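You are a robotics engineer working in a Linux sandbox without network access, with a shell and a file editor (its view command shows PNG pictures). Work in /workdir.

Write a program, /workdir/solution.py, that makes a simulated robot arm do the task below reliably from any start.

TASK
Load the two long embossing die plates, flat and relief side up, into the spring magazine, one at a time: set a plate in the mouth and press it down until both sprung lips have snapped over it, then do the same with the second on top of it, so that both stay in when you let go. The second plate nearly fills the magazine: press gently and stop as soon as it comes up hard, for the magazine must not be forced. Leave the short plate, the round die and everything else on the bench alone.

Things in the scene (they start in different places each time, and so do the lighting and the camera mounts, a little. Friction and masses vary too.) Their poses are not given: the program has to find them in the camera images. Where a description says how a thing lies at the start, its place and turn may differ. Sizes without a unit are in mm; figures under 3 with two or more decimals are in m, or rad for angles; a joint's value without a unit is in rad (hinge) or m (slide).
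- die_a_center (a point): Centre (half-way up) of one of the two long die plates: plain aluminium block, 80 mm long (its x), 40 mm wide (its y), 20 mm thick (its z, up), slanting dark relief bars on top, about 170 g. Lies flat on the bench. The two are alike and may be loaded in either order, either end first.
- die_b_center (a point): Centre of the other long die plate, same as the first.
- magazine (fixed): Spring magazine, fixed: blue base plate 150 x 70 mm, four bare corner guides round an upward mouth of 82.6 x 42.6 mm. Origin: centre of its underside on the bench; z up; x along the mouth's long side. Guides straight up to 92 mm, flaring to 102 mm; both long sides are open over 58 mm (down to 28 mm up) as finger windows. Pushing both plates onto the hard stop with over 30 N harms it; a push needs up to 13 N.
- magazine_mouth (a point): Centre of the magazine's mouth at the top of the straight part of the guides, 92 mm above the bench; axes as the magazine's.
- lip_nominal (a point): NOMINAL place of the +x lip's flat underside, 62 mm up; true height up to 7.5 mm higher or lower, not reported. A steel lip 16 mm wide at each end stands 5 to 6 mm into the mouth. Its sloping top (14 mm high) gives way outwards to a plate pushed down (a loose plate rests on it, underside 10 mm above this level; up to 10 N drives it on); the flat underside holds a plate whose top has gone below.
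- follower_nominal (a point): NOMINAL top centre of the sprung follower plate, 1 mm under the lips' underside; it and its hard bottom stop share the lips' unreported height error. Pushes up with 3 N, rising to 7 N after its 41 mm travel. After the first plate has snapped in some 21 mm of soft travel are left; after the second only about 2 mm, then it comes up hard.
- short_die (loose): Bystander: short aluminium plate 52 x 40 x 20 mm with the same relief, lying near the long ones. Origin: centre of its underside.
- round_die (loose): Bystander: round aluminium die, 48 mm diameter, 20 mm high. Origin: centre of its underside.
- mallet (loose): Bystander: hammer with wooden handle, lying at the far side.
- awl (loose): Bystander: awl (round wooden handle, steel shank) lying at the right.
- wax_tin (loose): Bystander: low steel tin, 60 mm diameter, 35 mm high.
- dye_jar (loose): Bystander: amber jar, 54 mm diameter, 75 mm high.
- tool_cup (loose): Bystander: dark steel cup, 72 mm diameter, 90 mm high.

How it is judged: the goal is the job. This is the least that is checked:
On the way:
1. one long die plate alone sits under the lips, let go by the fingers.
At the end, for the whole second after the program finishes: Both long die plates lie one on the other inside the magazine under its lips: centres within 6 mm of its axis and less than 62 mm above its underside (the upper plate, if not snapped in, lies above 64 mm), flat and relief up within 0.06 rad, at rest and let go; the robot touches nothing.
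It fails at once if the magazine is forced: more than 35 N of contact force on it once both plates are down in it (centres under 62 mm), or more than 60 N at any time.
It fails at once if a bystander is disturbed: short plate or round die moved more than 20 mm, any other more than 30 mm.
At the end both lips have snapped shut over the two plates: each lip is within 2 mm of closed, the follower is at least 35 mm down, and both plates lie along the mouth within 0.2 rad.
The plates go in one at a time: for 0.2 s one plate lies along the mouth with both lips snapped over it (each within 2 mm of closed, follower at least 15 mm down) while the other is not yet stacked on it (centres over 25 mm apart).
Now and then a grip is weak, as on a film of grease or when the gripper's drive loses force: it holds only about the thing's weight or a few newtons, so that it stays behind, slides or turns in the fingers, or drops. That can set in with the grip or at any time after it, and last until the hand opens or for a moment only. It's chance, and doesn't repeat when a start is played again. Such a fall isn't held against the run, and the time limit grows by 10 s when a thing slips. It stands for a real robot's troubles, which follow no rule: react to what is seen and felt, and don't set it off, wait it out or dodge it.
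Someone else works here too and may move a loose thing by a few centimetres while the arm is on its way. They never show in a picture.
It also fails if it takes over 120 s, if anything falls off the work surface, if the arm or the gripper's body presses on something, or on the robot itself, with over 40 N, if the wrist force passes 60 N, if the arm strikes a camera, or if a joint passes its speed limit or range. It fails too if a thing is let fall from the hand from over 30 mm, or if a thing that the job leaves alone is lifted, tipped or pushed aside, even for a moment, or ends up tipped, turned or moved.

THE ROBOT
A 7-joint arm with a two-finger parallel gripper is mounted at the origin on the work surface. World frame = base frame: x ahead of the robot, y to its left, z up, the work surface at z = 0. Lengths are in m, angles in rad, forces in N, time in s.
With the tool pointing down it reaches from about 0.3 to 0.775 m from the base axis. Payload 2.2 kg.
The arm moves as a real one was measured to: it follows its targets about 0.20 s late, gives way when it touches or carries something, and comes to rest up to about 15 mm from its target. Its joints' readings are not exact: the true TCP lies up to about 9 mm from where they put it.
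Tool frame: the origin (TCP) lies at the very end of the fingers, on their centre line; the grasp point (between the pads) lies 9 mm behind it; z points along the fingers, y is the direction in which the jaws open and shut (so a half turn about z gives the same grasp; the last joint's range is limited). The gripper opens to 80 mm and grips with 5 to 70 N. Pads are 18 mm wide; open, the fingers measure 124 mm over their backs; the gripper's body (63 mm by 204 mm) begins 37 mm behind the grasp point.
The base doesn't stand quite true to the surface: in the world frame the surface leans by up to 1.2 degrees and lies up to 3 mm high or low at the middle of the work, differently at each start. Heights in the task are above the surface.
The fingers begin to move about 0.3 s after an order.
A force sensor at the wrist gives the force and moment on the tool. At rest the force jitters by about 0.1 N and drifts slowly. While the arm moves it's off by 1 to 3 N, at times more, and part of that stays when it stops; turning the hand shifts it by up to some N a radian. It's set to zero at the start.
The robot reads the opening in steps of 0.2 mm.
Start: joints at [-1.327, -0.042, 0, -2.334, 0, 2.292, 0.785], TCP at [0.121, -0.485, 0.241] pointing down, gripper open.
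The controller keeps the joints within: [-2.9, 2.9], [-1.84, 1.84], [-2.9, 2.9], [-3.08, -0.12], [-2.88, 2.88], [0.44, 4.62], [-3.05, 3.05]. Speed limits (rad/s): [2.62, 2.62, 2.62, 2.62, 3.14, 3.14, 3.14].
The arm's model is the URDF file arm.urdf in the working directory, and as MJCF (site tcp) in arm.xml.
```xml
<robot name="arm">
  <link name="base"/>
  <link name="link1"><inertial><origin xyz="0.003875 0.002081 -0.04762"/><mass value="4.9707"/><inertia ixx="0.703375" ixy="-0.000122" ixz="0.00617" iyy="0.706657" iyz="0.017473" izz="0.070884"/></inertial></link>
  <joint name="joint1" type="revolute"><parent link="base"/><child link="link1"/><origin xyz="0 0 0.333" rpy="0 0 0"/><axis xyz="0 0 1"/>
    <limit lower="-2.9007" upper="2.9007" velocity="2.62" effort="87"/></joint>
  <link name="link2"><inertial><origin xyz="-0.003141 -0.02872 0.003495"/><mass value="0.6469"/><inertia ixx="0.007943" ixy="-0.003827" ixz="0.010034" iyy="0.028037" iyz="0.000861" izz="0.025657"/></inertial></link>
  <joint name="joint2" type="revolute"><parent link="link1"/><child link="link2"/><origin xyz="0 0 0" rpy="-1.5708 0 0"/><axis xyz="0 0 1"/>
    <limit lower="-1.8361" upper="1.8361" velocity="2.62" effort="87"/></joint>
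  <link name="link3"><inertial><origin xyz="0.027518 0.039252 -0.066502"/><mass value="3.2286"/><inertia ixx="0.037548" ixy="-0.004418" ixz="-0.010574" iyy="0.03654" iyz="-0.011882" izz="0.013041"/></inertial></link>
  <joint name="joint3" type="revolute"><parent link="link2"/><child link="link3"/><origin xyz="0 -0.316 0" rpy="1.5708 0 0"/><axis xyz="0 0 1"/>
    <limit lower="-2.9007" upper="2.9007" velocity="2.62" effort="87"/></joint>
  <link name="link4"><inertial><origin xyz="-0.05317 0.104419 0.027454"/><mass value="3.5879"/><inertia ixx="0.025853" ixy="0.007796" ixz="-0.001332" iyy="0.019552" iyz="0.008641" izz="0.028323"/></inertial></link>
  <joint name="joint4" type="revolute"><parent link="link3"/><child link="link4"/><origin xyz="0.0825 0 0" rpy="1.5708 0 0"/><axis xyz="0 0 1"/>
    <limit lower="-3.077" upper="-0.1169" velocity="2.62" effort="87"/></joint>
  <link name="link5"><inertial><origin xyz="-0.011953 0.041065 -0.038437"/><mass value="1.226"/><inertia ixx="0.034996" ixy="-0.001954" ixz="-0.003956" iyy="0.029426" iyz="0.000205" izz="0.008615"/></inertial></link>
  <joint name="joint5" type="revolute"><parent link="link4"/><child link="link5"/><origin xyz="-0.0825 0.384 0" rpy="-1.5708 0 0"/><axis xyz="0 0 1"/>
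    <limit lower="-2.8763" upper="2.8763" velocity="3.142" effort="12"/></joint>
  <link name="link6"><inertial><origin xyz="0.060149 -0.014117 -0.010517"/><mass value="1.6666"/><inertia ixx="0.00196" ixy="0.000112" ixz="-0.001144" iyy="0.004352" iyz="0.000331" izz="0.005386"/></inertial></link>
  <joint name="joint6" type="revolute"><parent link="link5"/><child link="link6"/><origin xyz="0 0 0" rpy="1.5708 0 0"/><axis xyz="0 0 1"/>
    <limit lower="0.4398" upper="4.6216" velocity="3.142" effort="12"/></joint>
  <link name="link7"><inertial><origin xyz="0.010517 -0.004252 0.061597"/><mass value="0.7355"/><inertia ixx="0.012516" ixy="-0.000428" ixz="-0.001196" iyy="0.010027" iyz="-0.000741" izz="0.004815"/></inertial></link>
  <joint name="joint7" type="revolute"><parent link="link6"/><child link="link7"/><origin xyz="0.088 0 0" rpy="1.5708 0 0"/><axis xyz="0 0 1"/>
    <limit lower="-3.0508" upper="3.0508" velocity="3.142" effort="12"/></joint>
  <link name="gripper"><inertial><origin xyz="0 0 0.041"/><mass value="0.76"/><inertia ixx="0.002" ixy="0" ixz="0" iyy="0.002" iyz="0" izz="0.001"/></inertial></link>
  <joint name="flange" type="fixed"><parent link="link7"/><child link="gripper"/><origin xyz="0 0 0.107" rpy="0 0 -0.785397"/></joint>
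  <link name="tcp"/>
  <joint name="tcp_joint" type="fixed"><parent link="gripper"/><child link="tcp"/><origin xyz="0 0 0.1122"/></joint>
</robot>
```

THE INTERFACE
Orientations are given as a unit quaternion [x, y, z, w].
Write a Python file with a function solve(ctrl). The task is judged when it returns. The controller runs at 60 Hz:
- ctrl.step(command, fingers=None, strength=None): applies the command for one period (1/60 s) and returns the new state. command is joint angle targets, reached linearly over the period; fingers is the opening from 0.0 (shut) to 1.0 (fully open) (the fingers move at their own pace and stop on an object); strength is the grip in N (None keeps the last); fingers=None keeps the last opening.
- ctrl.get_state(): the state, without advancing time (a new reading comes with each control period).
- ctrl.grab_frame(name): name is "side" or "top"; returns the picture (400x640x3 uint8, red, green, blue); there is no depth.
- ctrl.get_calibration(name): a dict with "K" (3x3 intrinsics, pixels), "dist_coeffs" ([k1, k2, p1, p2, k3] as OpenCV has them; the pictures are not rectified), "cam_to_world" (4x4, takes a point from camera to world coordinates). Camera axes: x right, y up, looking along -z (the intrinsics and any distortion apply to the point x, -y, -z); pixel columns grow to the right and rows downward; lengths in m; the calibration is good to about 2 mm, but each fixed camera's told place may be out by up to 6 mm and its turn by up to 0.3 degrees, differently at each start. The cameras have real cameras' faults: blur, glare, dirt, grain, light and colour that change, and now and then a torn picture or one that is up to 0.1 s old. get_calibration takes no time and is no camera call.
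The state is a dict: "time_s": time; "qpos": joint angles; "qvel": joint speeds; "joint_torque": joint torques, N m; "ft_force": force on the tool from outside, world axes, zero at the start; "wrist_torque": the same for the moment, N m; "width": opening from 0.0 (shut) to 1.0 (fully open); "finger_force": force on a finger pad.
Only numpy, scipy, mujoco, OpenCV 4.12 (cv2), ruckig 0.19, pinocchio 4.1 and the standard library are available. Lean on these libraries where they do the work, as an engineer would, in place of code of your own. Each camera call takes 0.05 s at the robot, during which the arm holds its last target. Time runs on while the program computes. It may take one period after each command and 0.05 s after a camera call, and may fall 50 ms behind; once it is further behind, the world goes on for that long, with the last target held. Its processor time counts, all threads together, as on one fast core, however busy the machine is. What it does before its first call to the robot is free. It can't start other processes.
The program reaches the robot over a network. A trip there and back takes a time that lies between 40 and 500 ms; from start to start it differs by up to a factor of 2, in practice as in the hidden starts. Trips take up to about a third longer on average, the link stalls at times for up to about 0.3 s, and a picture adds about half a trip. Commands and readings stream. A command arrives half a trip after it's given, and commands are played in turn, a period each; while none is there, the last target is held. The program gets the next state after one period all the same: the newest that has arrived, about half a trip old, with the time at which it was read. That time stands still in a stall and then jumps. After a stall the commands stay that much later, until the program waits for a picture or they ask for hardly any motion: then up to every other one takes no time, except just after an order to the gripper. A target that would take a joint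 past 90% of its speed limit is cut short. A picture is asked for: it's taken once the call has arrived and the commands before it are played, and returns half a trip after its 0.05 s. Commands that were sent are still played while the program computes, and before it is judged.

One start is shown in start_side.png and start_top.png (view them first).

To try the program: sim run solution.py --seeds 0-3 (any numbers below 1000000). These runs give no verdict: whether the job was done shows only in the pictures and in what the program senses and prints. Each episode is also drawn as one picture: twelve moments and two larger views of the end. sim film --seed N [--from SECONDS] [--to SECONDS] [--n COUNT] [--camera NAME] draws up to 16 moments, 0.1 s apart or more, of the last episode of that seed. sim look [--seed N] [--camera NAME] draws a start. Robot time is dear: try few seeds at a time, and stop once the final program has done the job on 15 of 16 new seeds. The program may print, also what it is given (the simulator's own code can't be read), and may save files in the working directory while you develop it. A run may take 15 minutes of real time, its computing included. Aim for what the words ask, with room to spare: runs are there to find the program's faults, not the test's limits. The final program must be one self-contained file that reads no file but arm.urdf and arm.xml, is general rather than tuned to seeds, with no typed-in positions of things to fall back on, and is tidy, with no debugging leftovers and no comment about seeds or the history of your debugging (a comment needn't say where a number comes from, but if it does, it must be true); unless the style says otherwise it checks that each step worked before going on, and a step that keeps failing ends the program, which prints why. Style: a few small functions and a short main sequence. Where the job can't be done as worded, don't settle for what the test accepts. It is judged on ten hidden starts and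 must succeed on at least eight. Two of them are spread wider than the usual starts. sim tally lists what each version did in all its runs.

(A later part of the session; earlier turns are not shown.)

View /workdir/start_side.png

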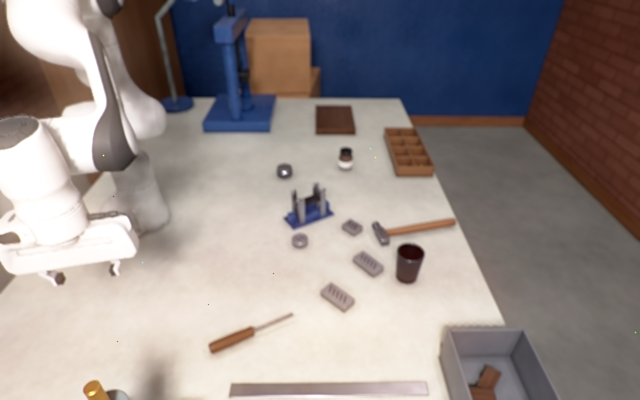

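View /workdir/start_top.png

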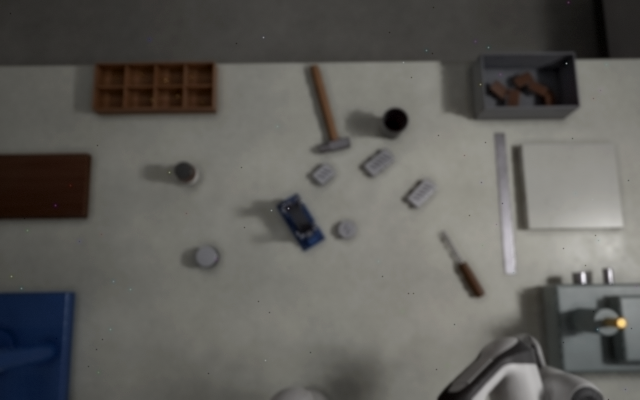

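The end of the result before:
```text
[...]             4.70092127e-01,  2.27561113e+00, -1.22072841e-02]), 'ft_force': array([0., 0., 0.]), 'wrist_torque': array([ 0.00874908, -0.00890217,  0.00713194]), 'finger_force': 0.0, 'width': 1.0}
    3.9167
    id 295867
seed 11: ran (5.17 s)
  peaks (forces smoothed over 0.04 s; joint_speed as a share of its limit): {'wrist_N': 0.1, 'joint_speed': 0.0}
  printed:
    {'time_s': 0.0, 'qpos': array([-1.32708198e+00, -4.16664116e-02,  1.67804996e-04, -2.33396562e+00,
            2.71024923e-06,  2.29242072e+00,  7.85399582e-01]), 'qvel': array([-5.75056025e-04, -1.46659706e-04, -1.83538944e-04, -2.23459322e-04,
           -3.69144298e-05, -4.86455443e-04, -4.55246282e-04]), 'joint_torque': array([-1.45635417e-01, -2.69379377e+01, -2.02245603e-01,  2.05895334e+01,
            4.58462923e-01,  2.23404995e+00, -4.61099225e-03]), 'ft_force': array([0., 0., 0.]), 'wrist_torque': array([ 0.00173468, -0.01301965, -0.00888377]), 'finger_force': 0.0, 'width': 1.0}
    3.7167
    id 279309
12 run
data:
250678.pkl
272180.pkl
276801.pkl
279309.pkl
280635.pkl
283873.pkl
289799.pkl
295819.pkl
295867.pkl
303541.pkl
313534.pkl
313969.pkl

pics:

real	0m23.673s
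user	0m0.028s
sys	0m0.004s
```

```bash
cd /workdir; i=0; for k in 280635 303541 272180 276801 313534 283873 295819 250678 289799 313969 295867 279309; do mv data/$k.pkl data/s$i.pkl; i=$((i+1)); done
cat > mont.py <<'E'
import pickle,cv2,numpy as np
for n in('top','side'):
    ims=[pickle.load(open(f'data/s{i}.pkl','rb'))[n][0][:,:,::-1] for i in range(12)]
    cv2.imwrite(f'm_{n}.png',cv2.vconcat([cv2.hconcat(ims[r*3:r*3+3]) for r in range(4)]))
for i in range(12):
    c=pickle.load(open(f'data/s{i}.pkl','rb'))['cal']
    print(c['side']['cam_to_world'][:3,3].round(3),c['top']['cam_to_world'][:3,3].round(3),c['side']['K'][0,0],c['top']['K'][0,0],c['top']['dist_coeffs'])
E
python3 mont.py
```

View /workdir/m_top.png

View /workdir/m_side.png

```text
[ 0.518 -0.973  0.782] [ 0.281 -0.07   1.471] 390.29 535.51 [0. 0. 0. 0. 0.]
[ 0.548 -0.966  0.787] [ 0.304 -0.031  1.455] 390.29 535.51 [0. 0. 0. 0. 0.]
[ 0.517 -0.967  0.78 ] [ 0.272 -0.081  1.45 ] 390.29 535.51 [0. 0. 0. 0. 0.]
[ 0.52  -0.958  0.774] [ 0.277 -0.073  1.477] 390.29 535.51 [0. 0. 0. 0. 0.]
[ 0.52  -0.953  0.791] [ 0.314 -0.057  1.481] 390.29 535.51 [0. 0. 0. 0. 0.]
[ 0.525 -0.981  0.787] [ 0.284 -0.079  1.481] 390.29 535.51 [0. 0. 0. 0. 0.]
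[ 0.531 -0.943  0.776] [ 0.296 -0.054  1.455] 390.29 535.51 [0. 0. 0. 0. 0.]
[ 0.503 -0.983  0.769] [ 0.251 -0.077  1.457] 390.29 535.51 [0. 0. 0. 0. 0.]
[ 0.548 -0.945  0.786] [ 0.29  -0.037  1.487] 390.29 535.51 [0. 0. 0. 0. 0.]
[ 0.521 -0.938  0.794] [ 0.314 -0.048  1.47 ] 390.29 535.51 [0. 0. 0. 0. 0.]
[ 0.539 -0.947  0.778] [ 0.296 -0.071  1.477] 390.29 535.51 [0. 0. 0. 0. 0.]
[ 0.529 -0.973  0.797] [ 0.279 -0.042  1.48 ] 390.29 535.51 [0. 0. 0. 0. 0.]
```

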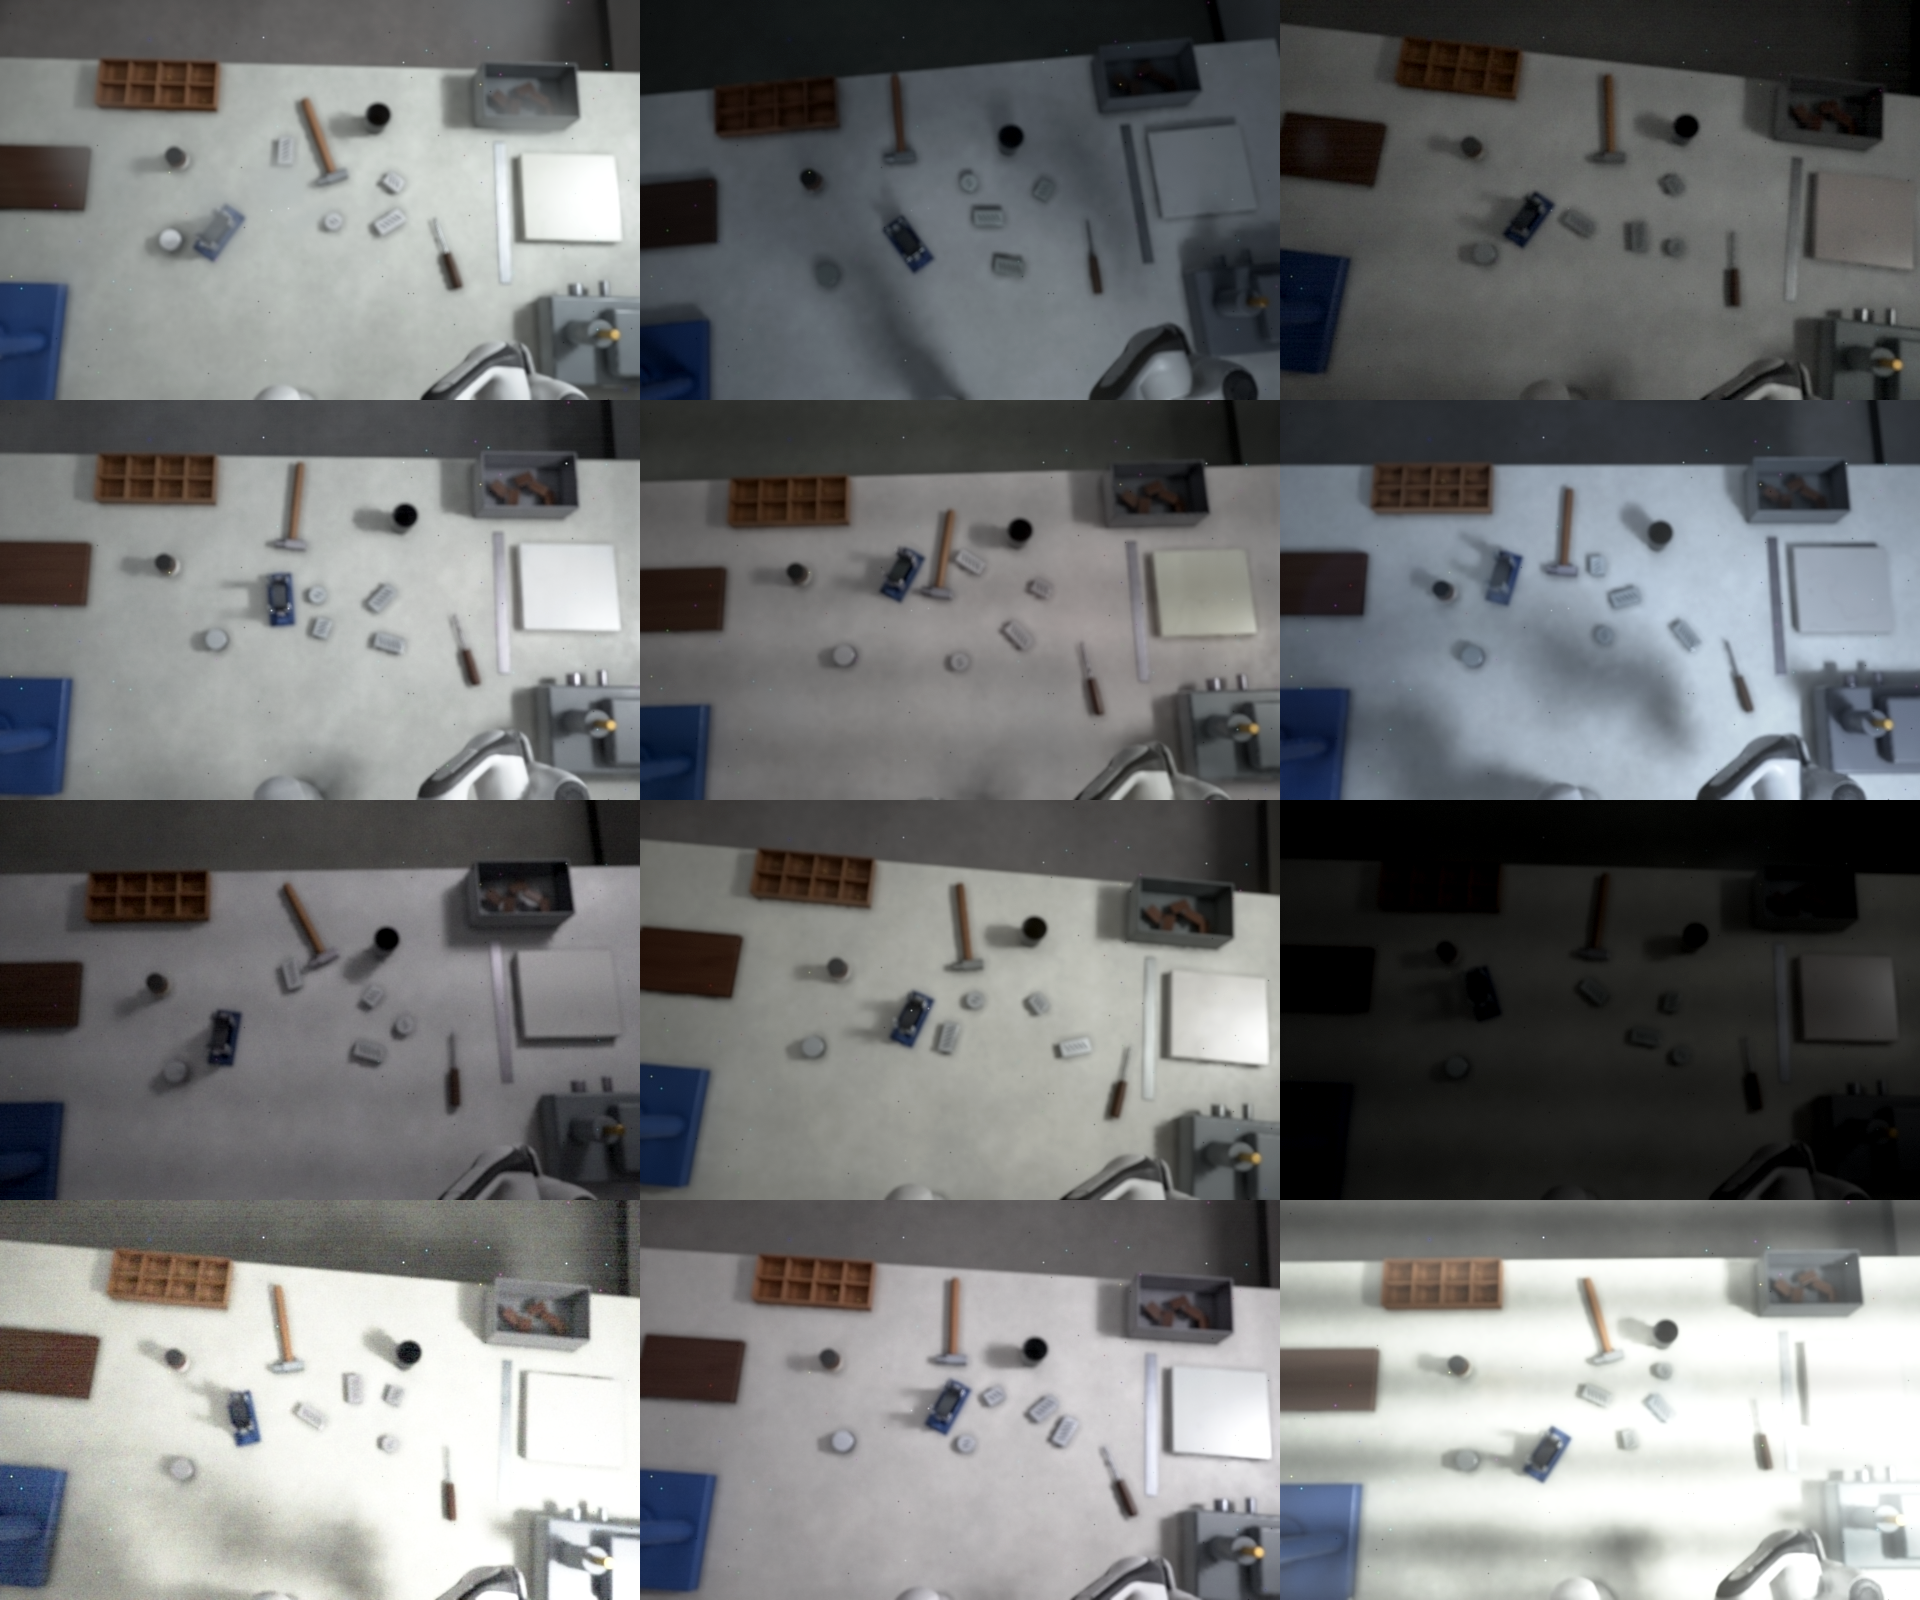

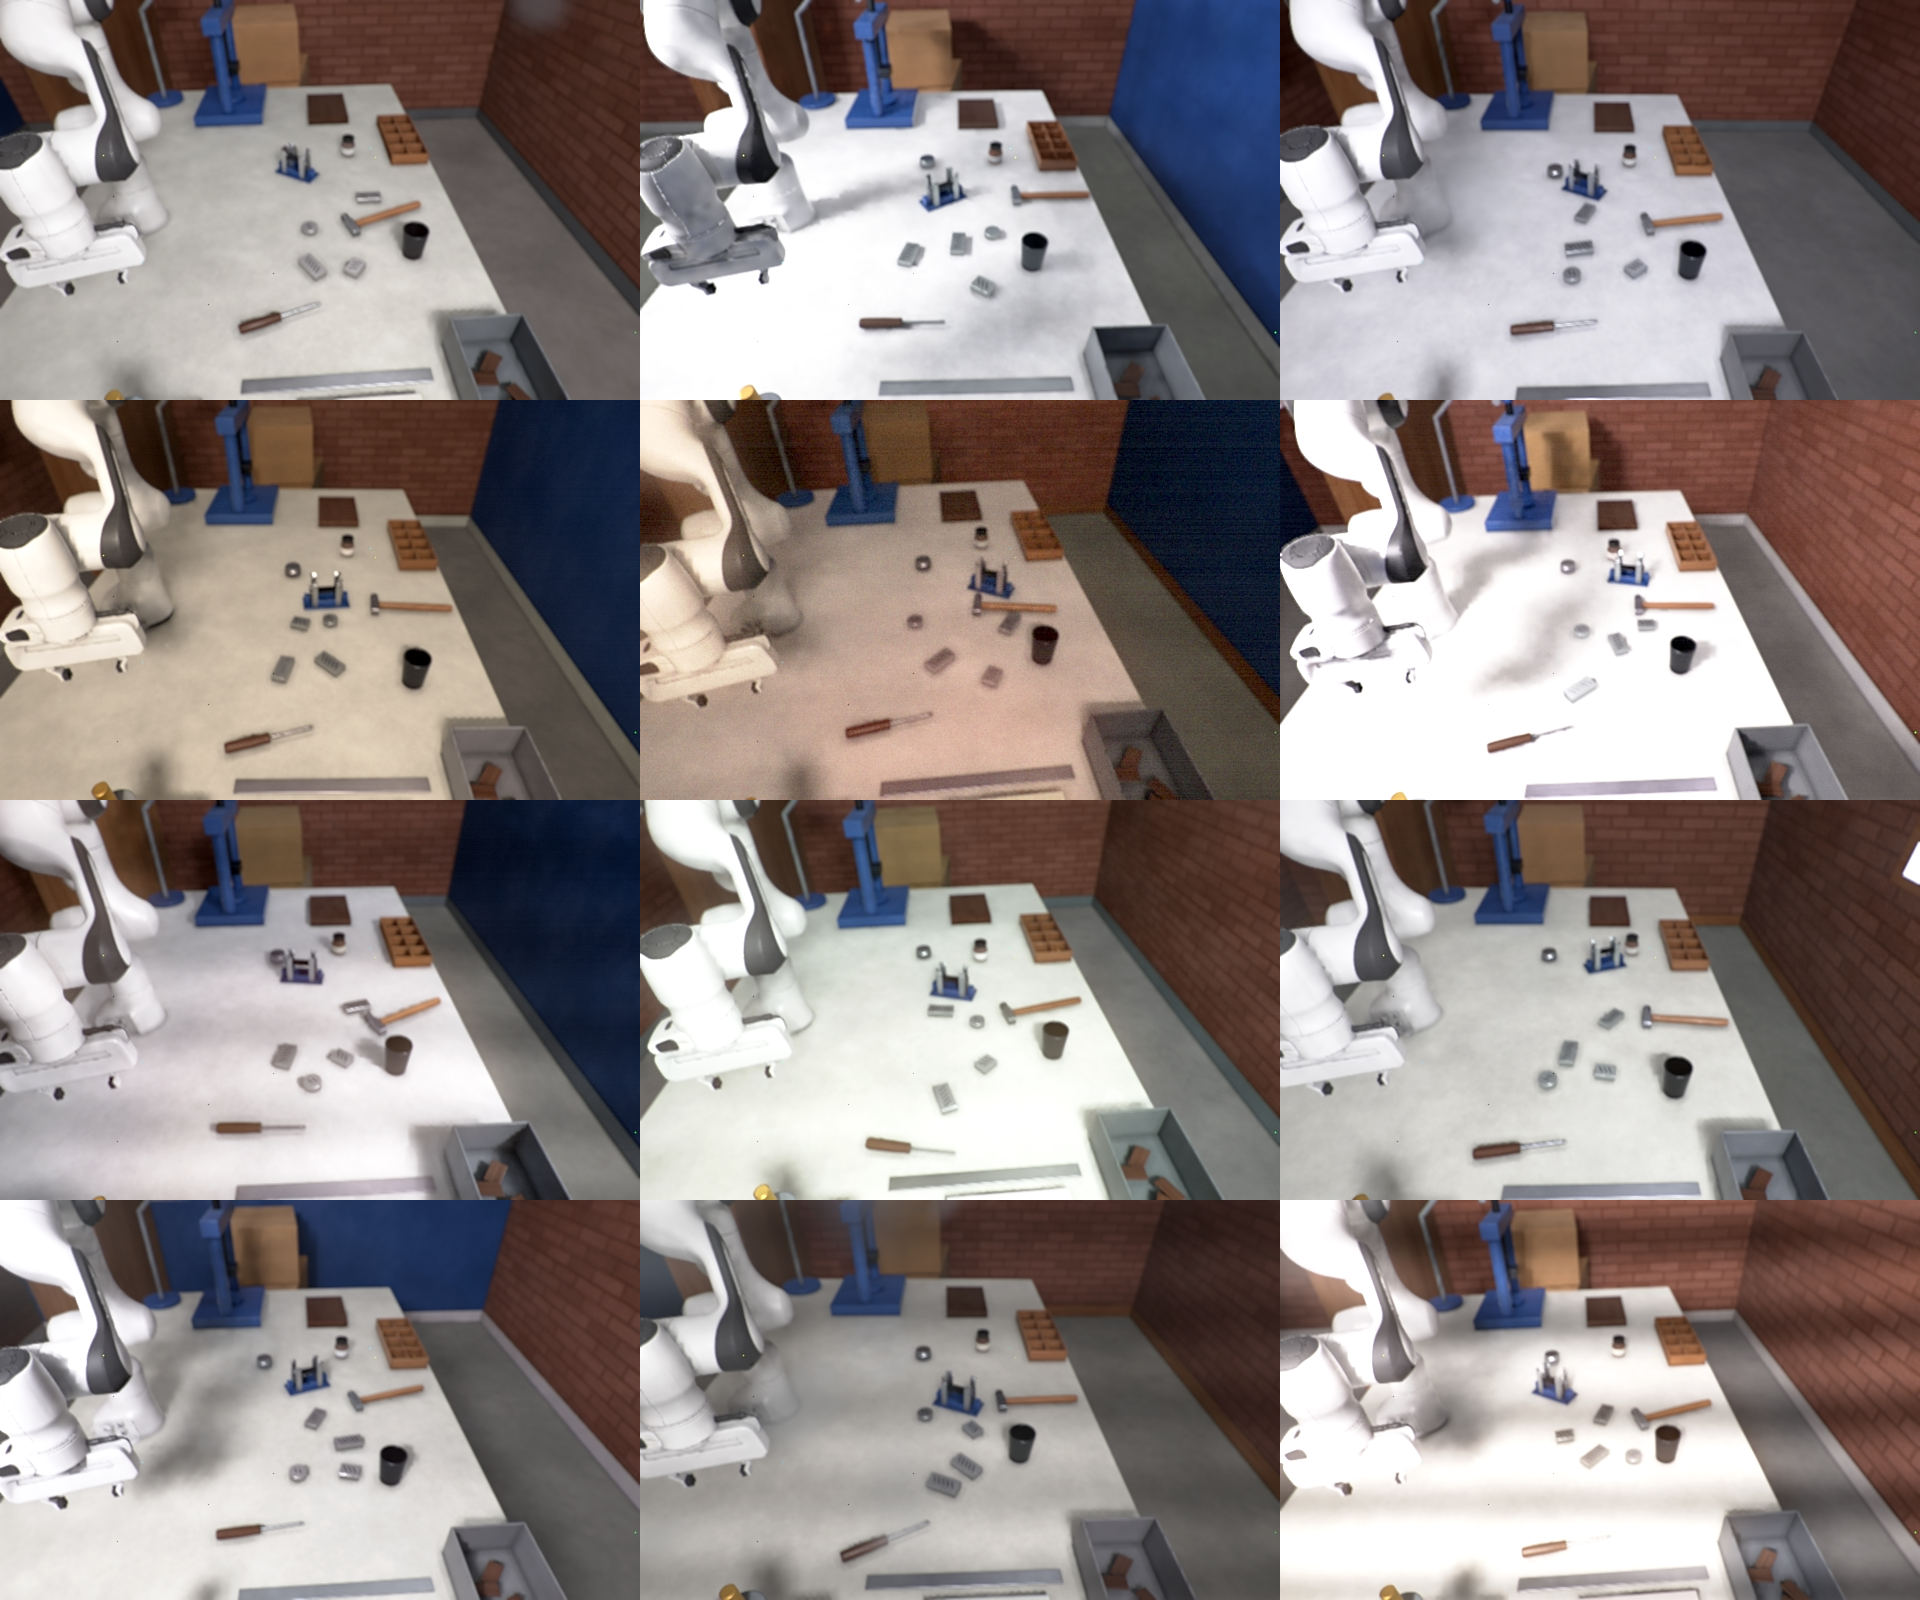

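```bash
cd /workdir; cat > vis.py <<'E'
import pickle,cv2,numpy as np
def load(i): return pickle.load(open(f'data/s{i}.pkl','rb'))
def project(cal,P):
    T=cal['cam_to_world']; c=(P-T[:3,3])@T[:3,:3]*[1,-1,-1]
    x,y=c[...,0]/c[...,2],c[...,1]/c[...,2]; k1,k2,p1,p2,k3=cal['dist_coeffs']; r=x*x+y*y
    g=1+r*(k1+r*(k2+r*k3)); K=cal['K']
    return np.stack([K[0,0]*(x*g+2*p1*x*y+p2*(r+2*x*x))+K[0,2],K[1,1]*(y*g+p1*(r+2*y*y)+2*p2*x*y)+K[1,2]],-1)
def rect(img,cal,z,x0=.3,x1=.8,y0=-.42,y1=.28,res=.001):
    X,Y=np.meshgrid(np.arange(x1,x0,-res),np.arange(y1,y0,-res),indexing='ij')
    uv=project(cal,np.stack([X,Y,X*0+z],-1)).astype(np.float32)
    return cv2.remap(img,uv,None,cv2.INTER_CUBIC)
def norm(a):
    return np.clip(a/np.percentile(a,80,axis=(0,1))*200,0,255).astype(np.uint8)[:,:,::-1]
if __name__=='__main__':
  for g in range(3):
    rows=[]
    for i in range(g*4,g*4+4):
        d=load(i)
        rows.append(cv2.hconcat([norm(rect(np.mean(d[n],0).astype(np.float32),d['cal'][n],.02)) for n in('top','side')]))
    cv2.imwrite(f'r{g}.png',cv2.vconcat(rows))
E
python3 vis.py
```

View /workdir/r0.png

View /workdir/r1.png

View /workdir/r2.png

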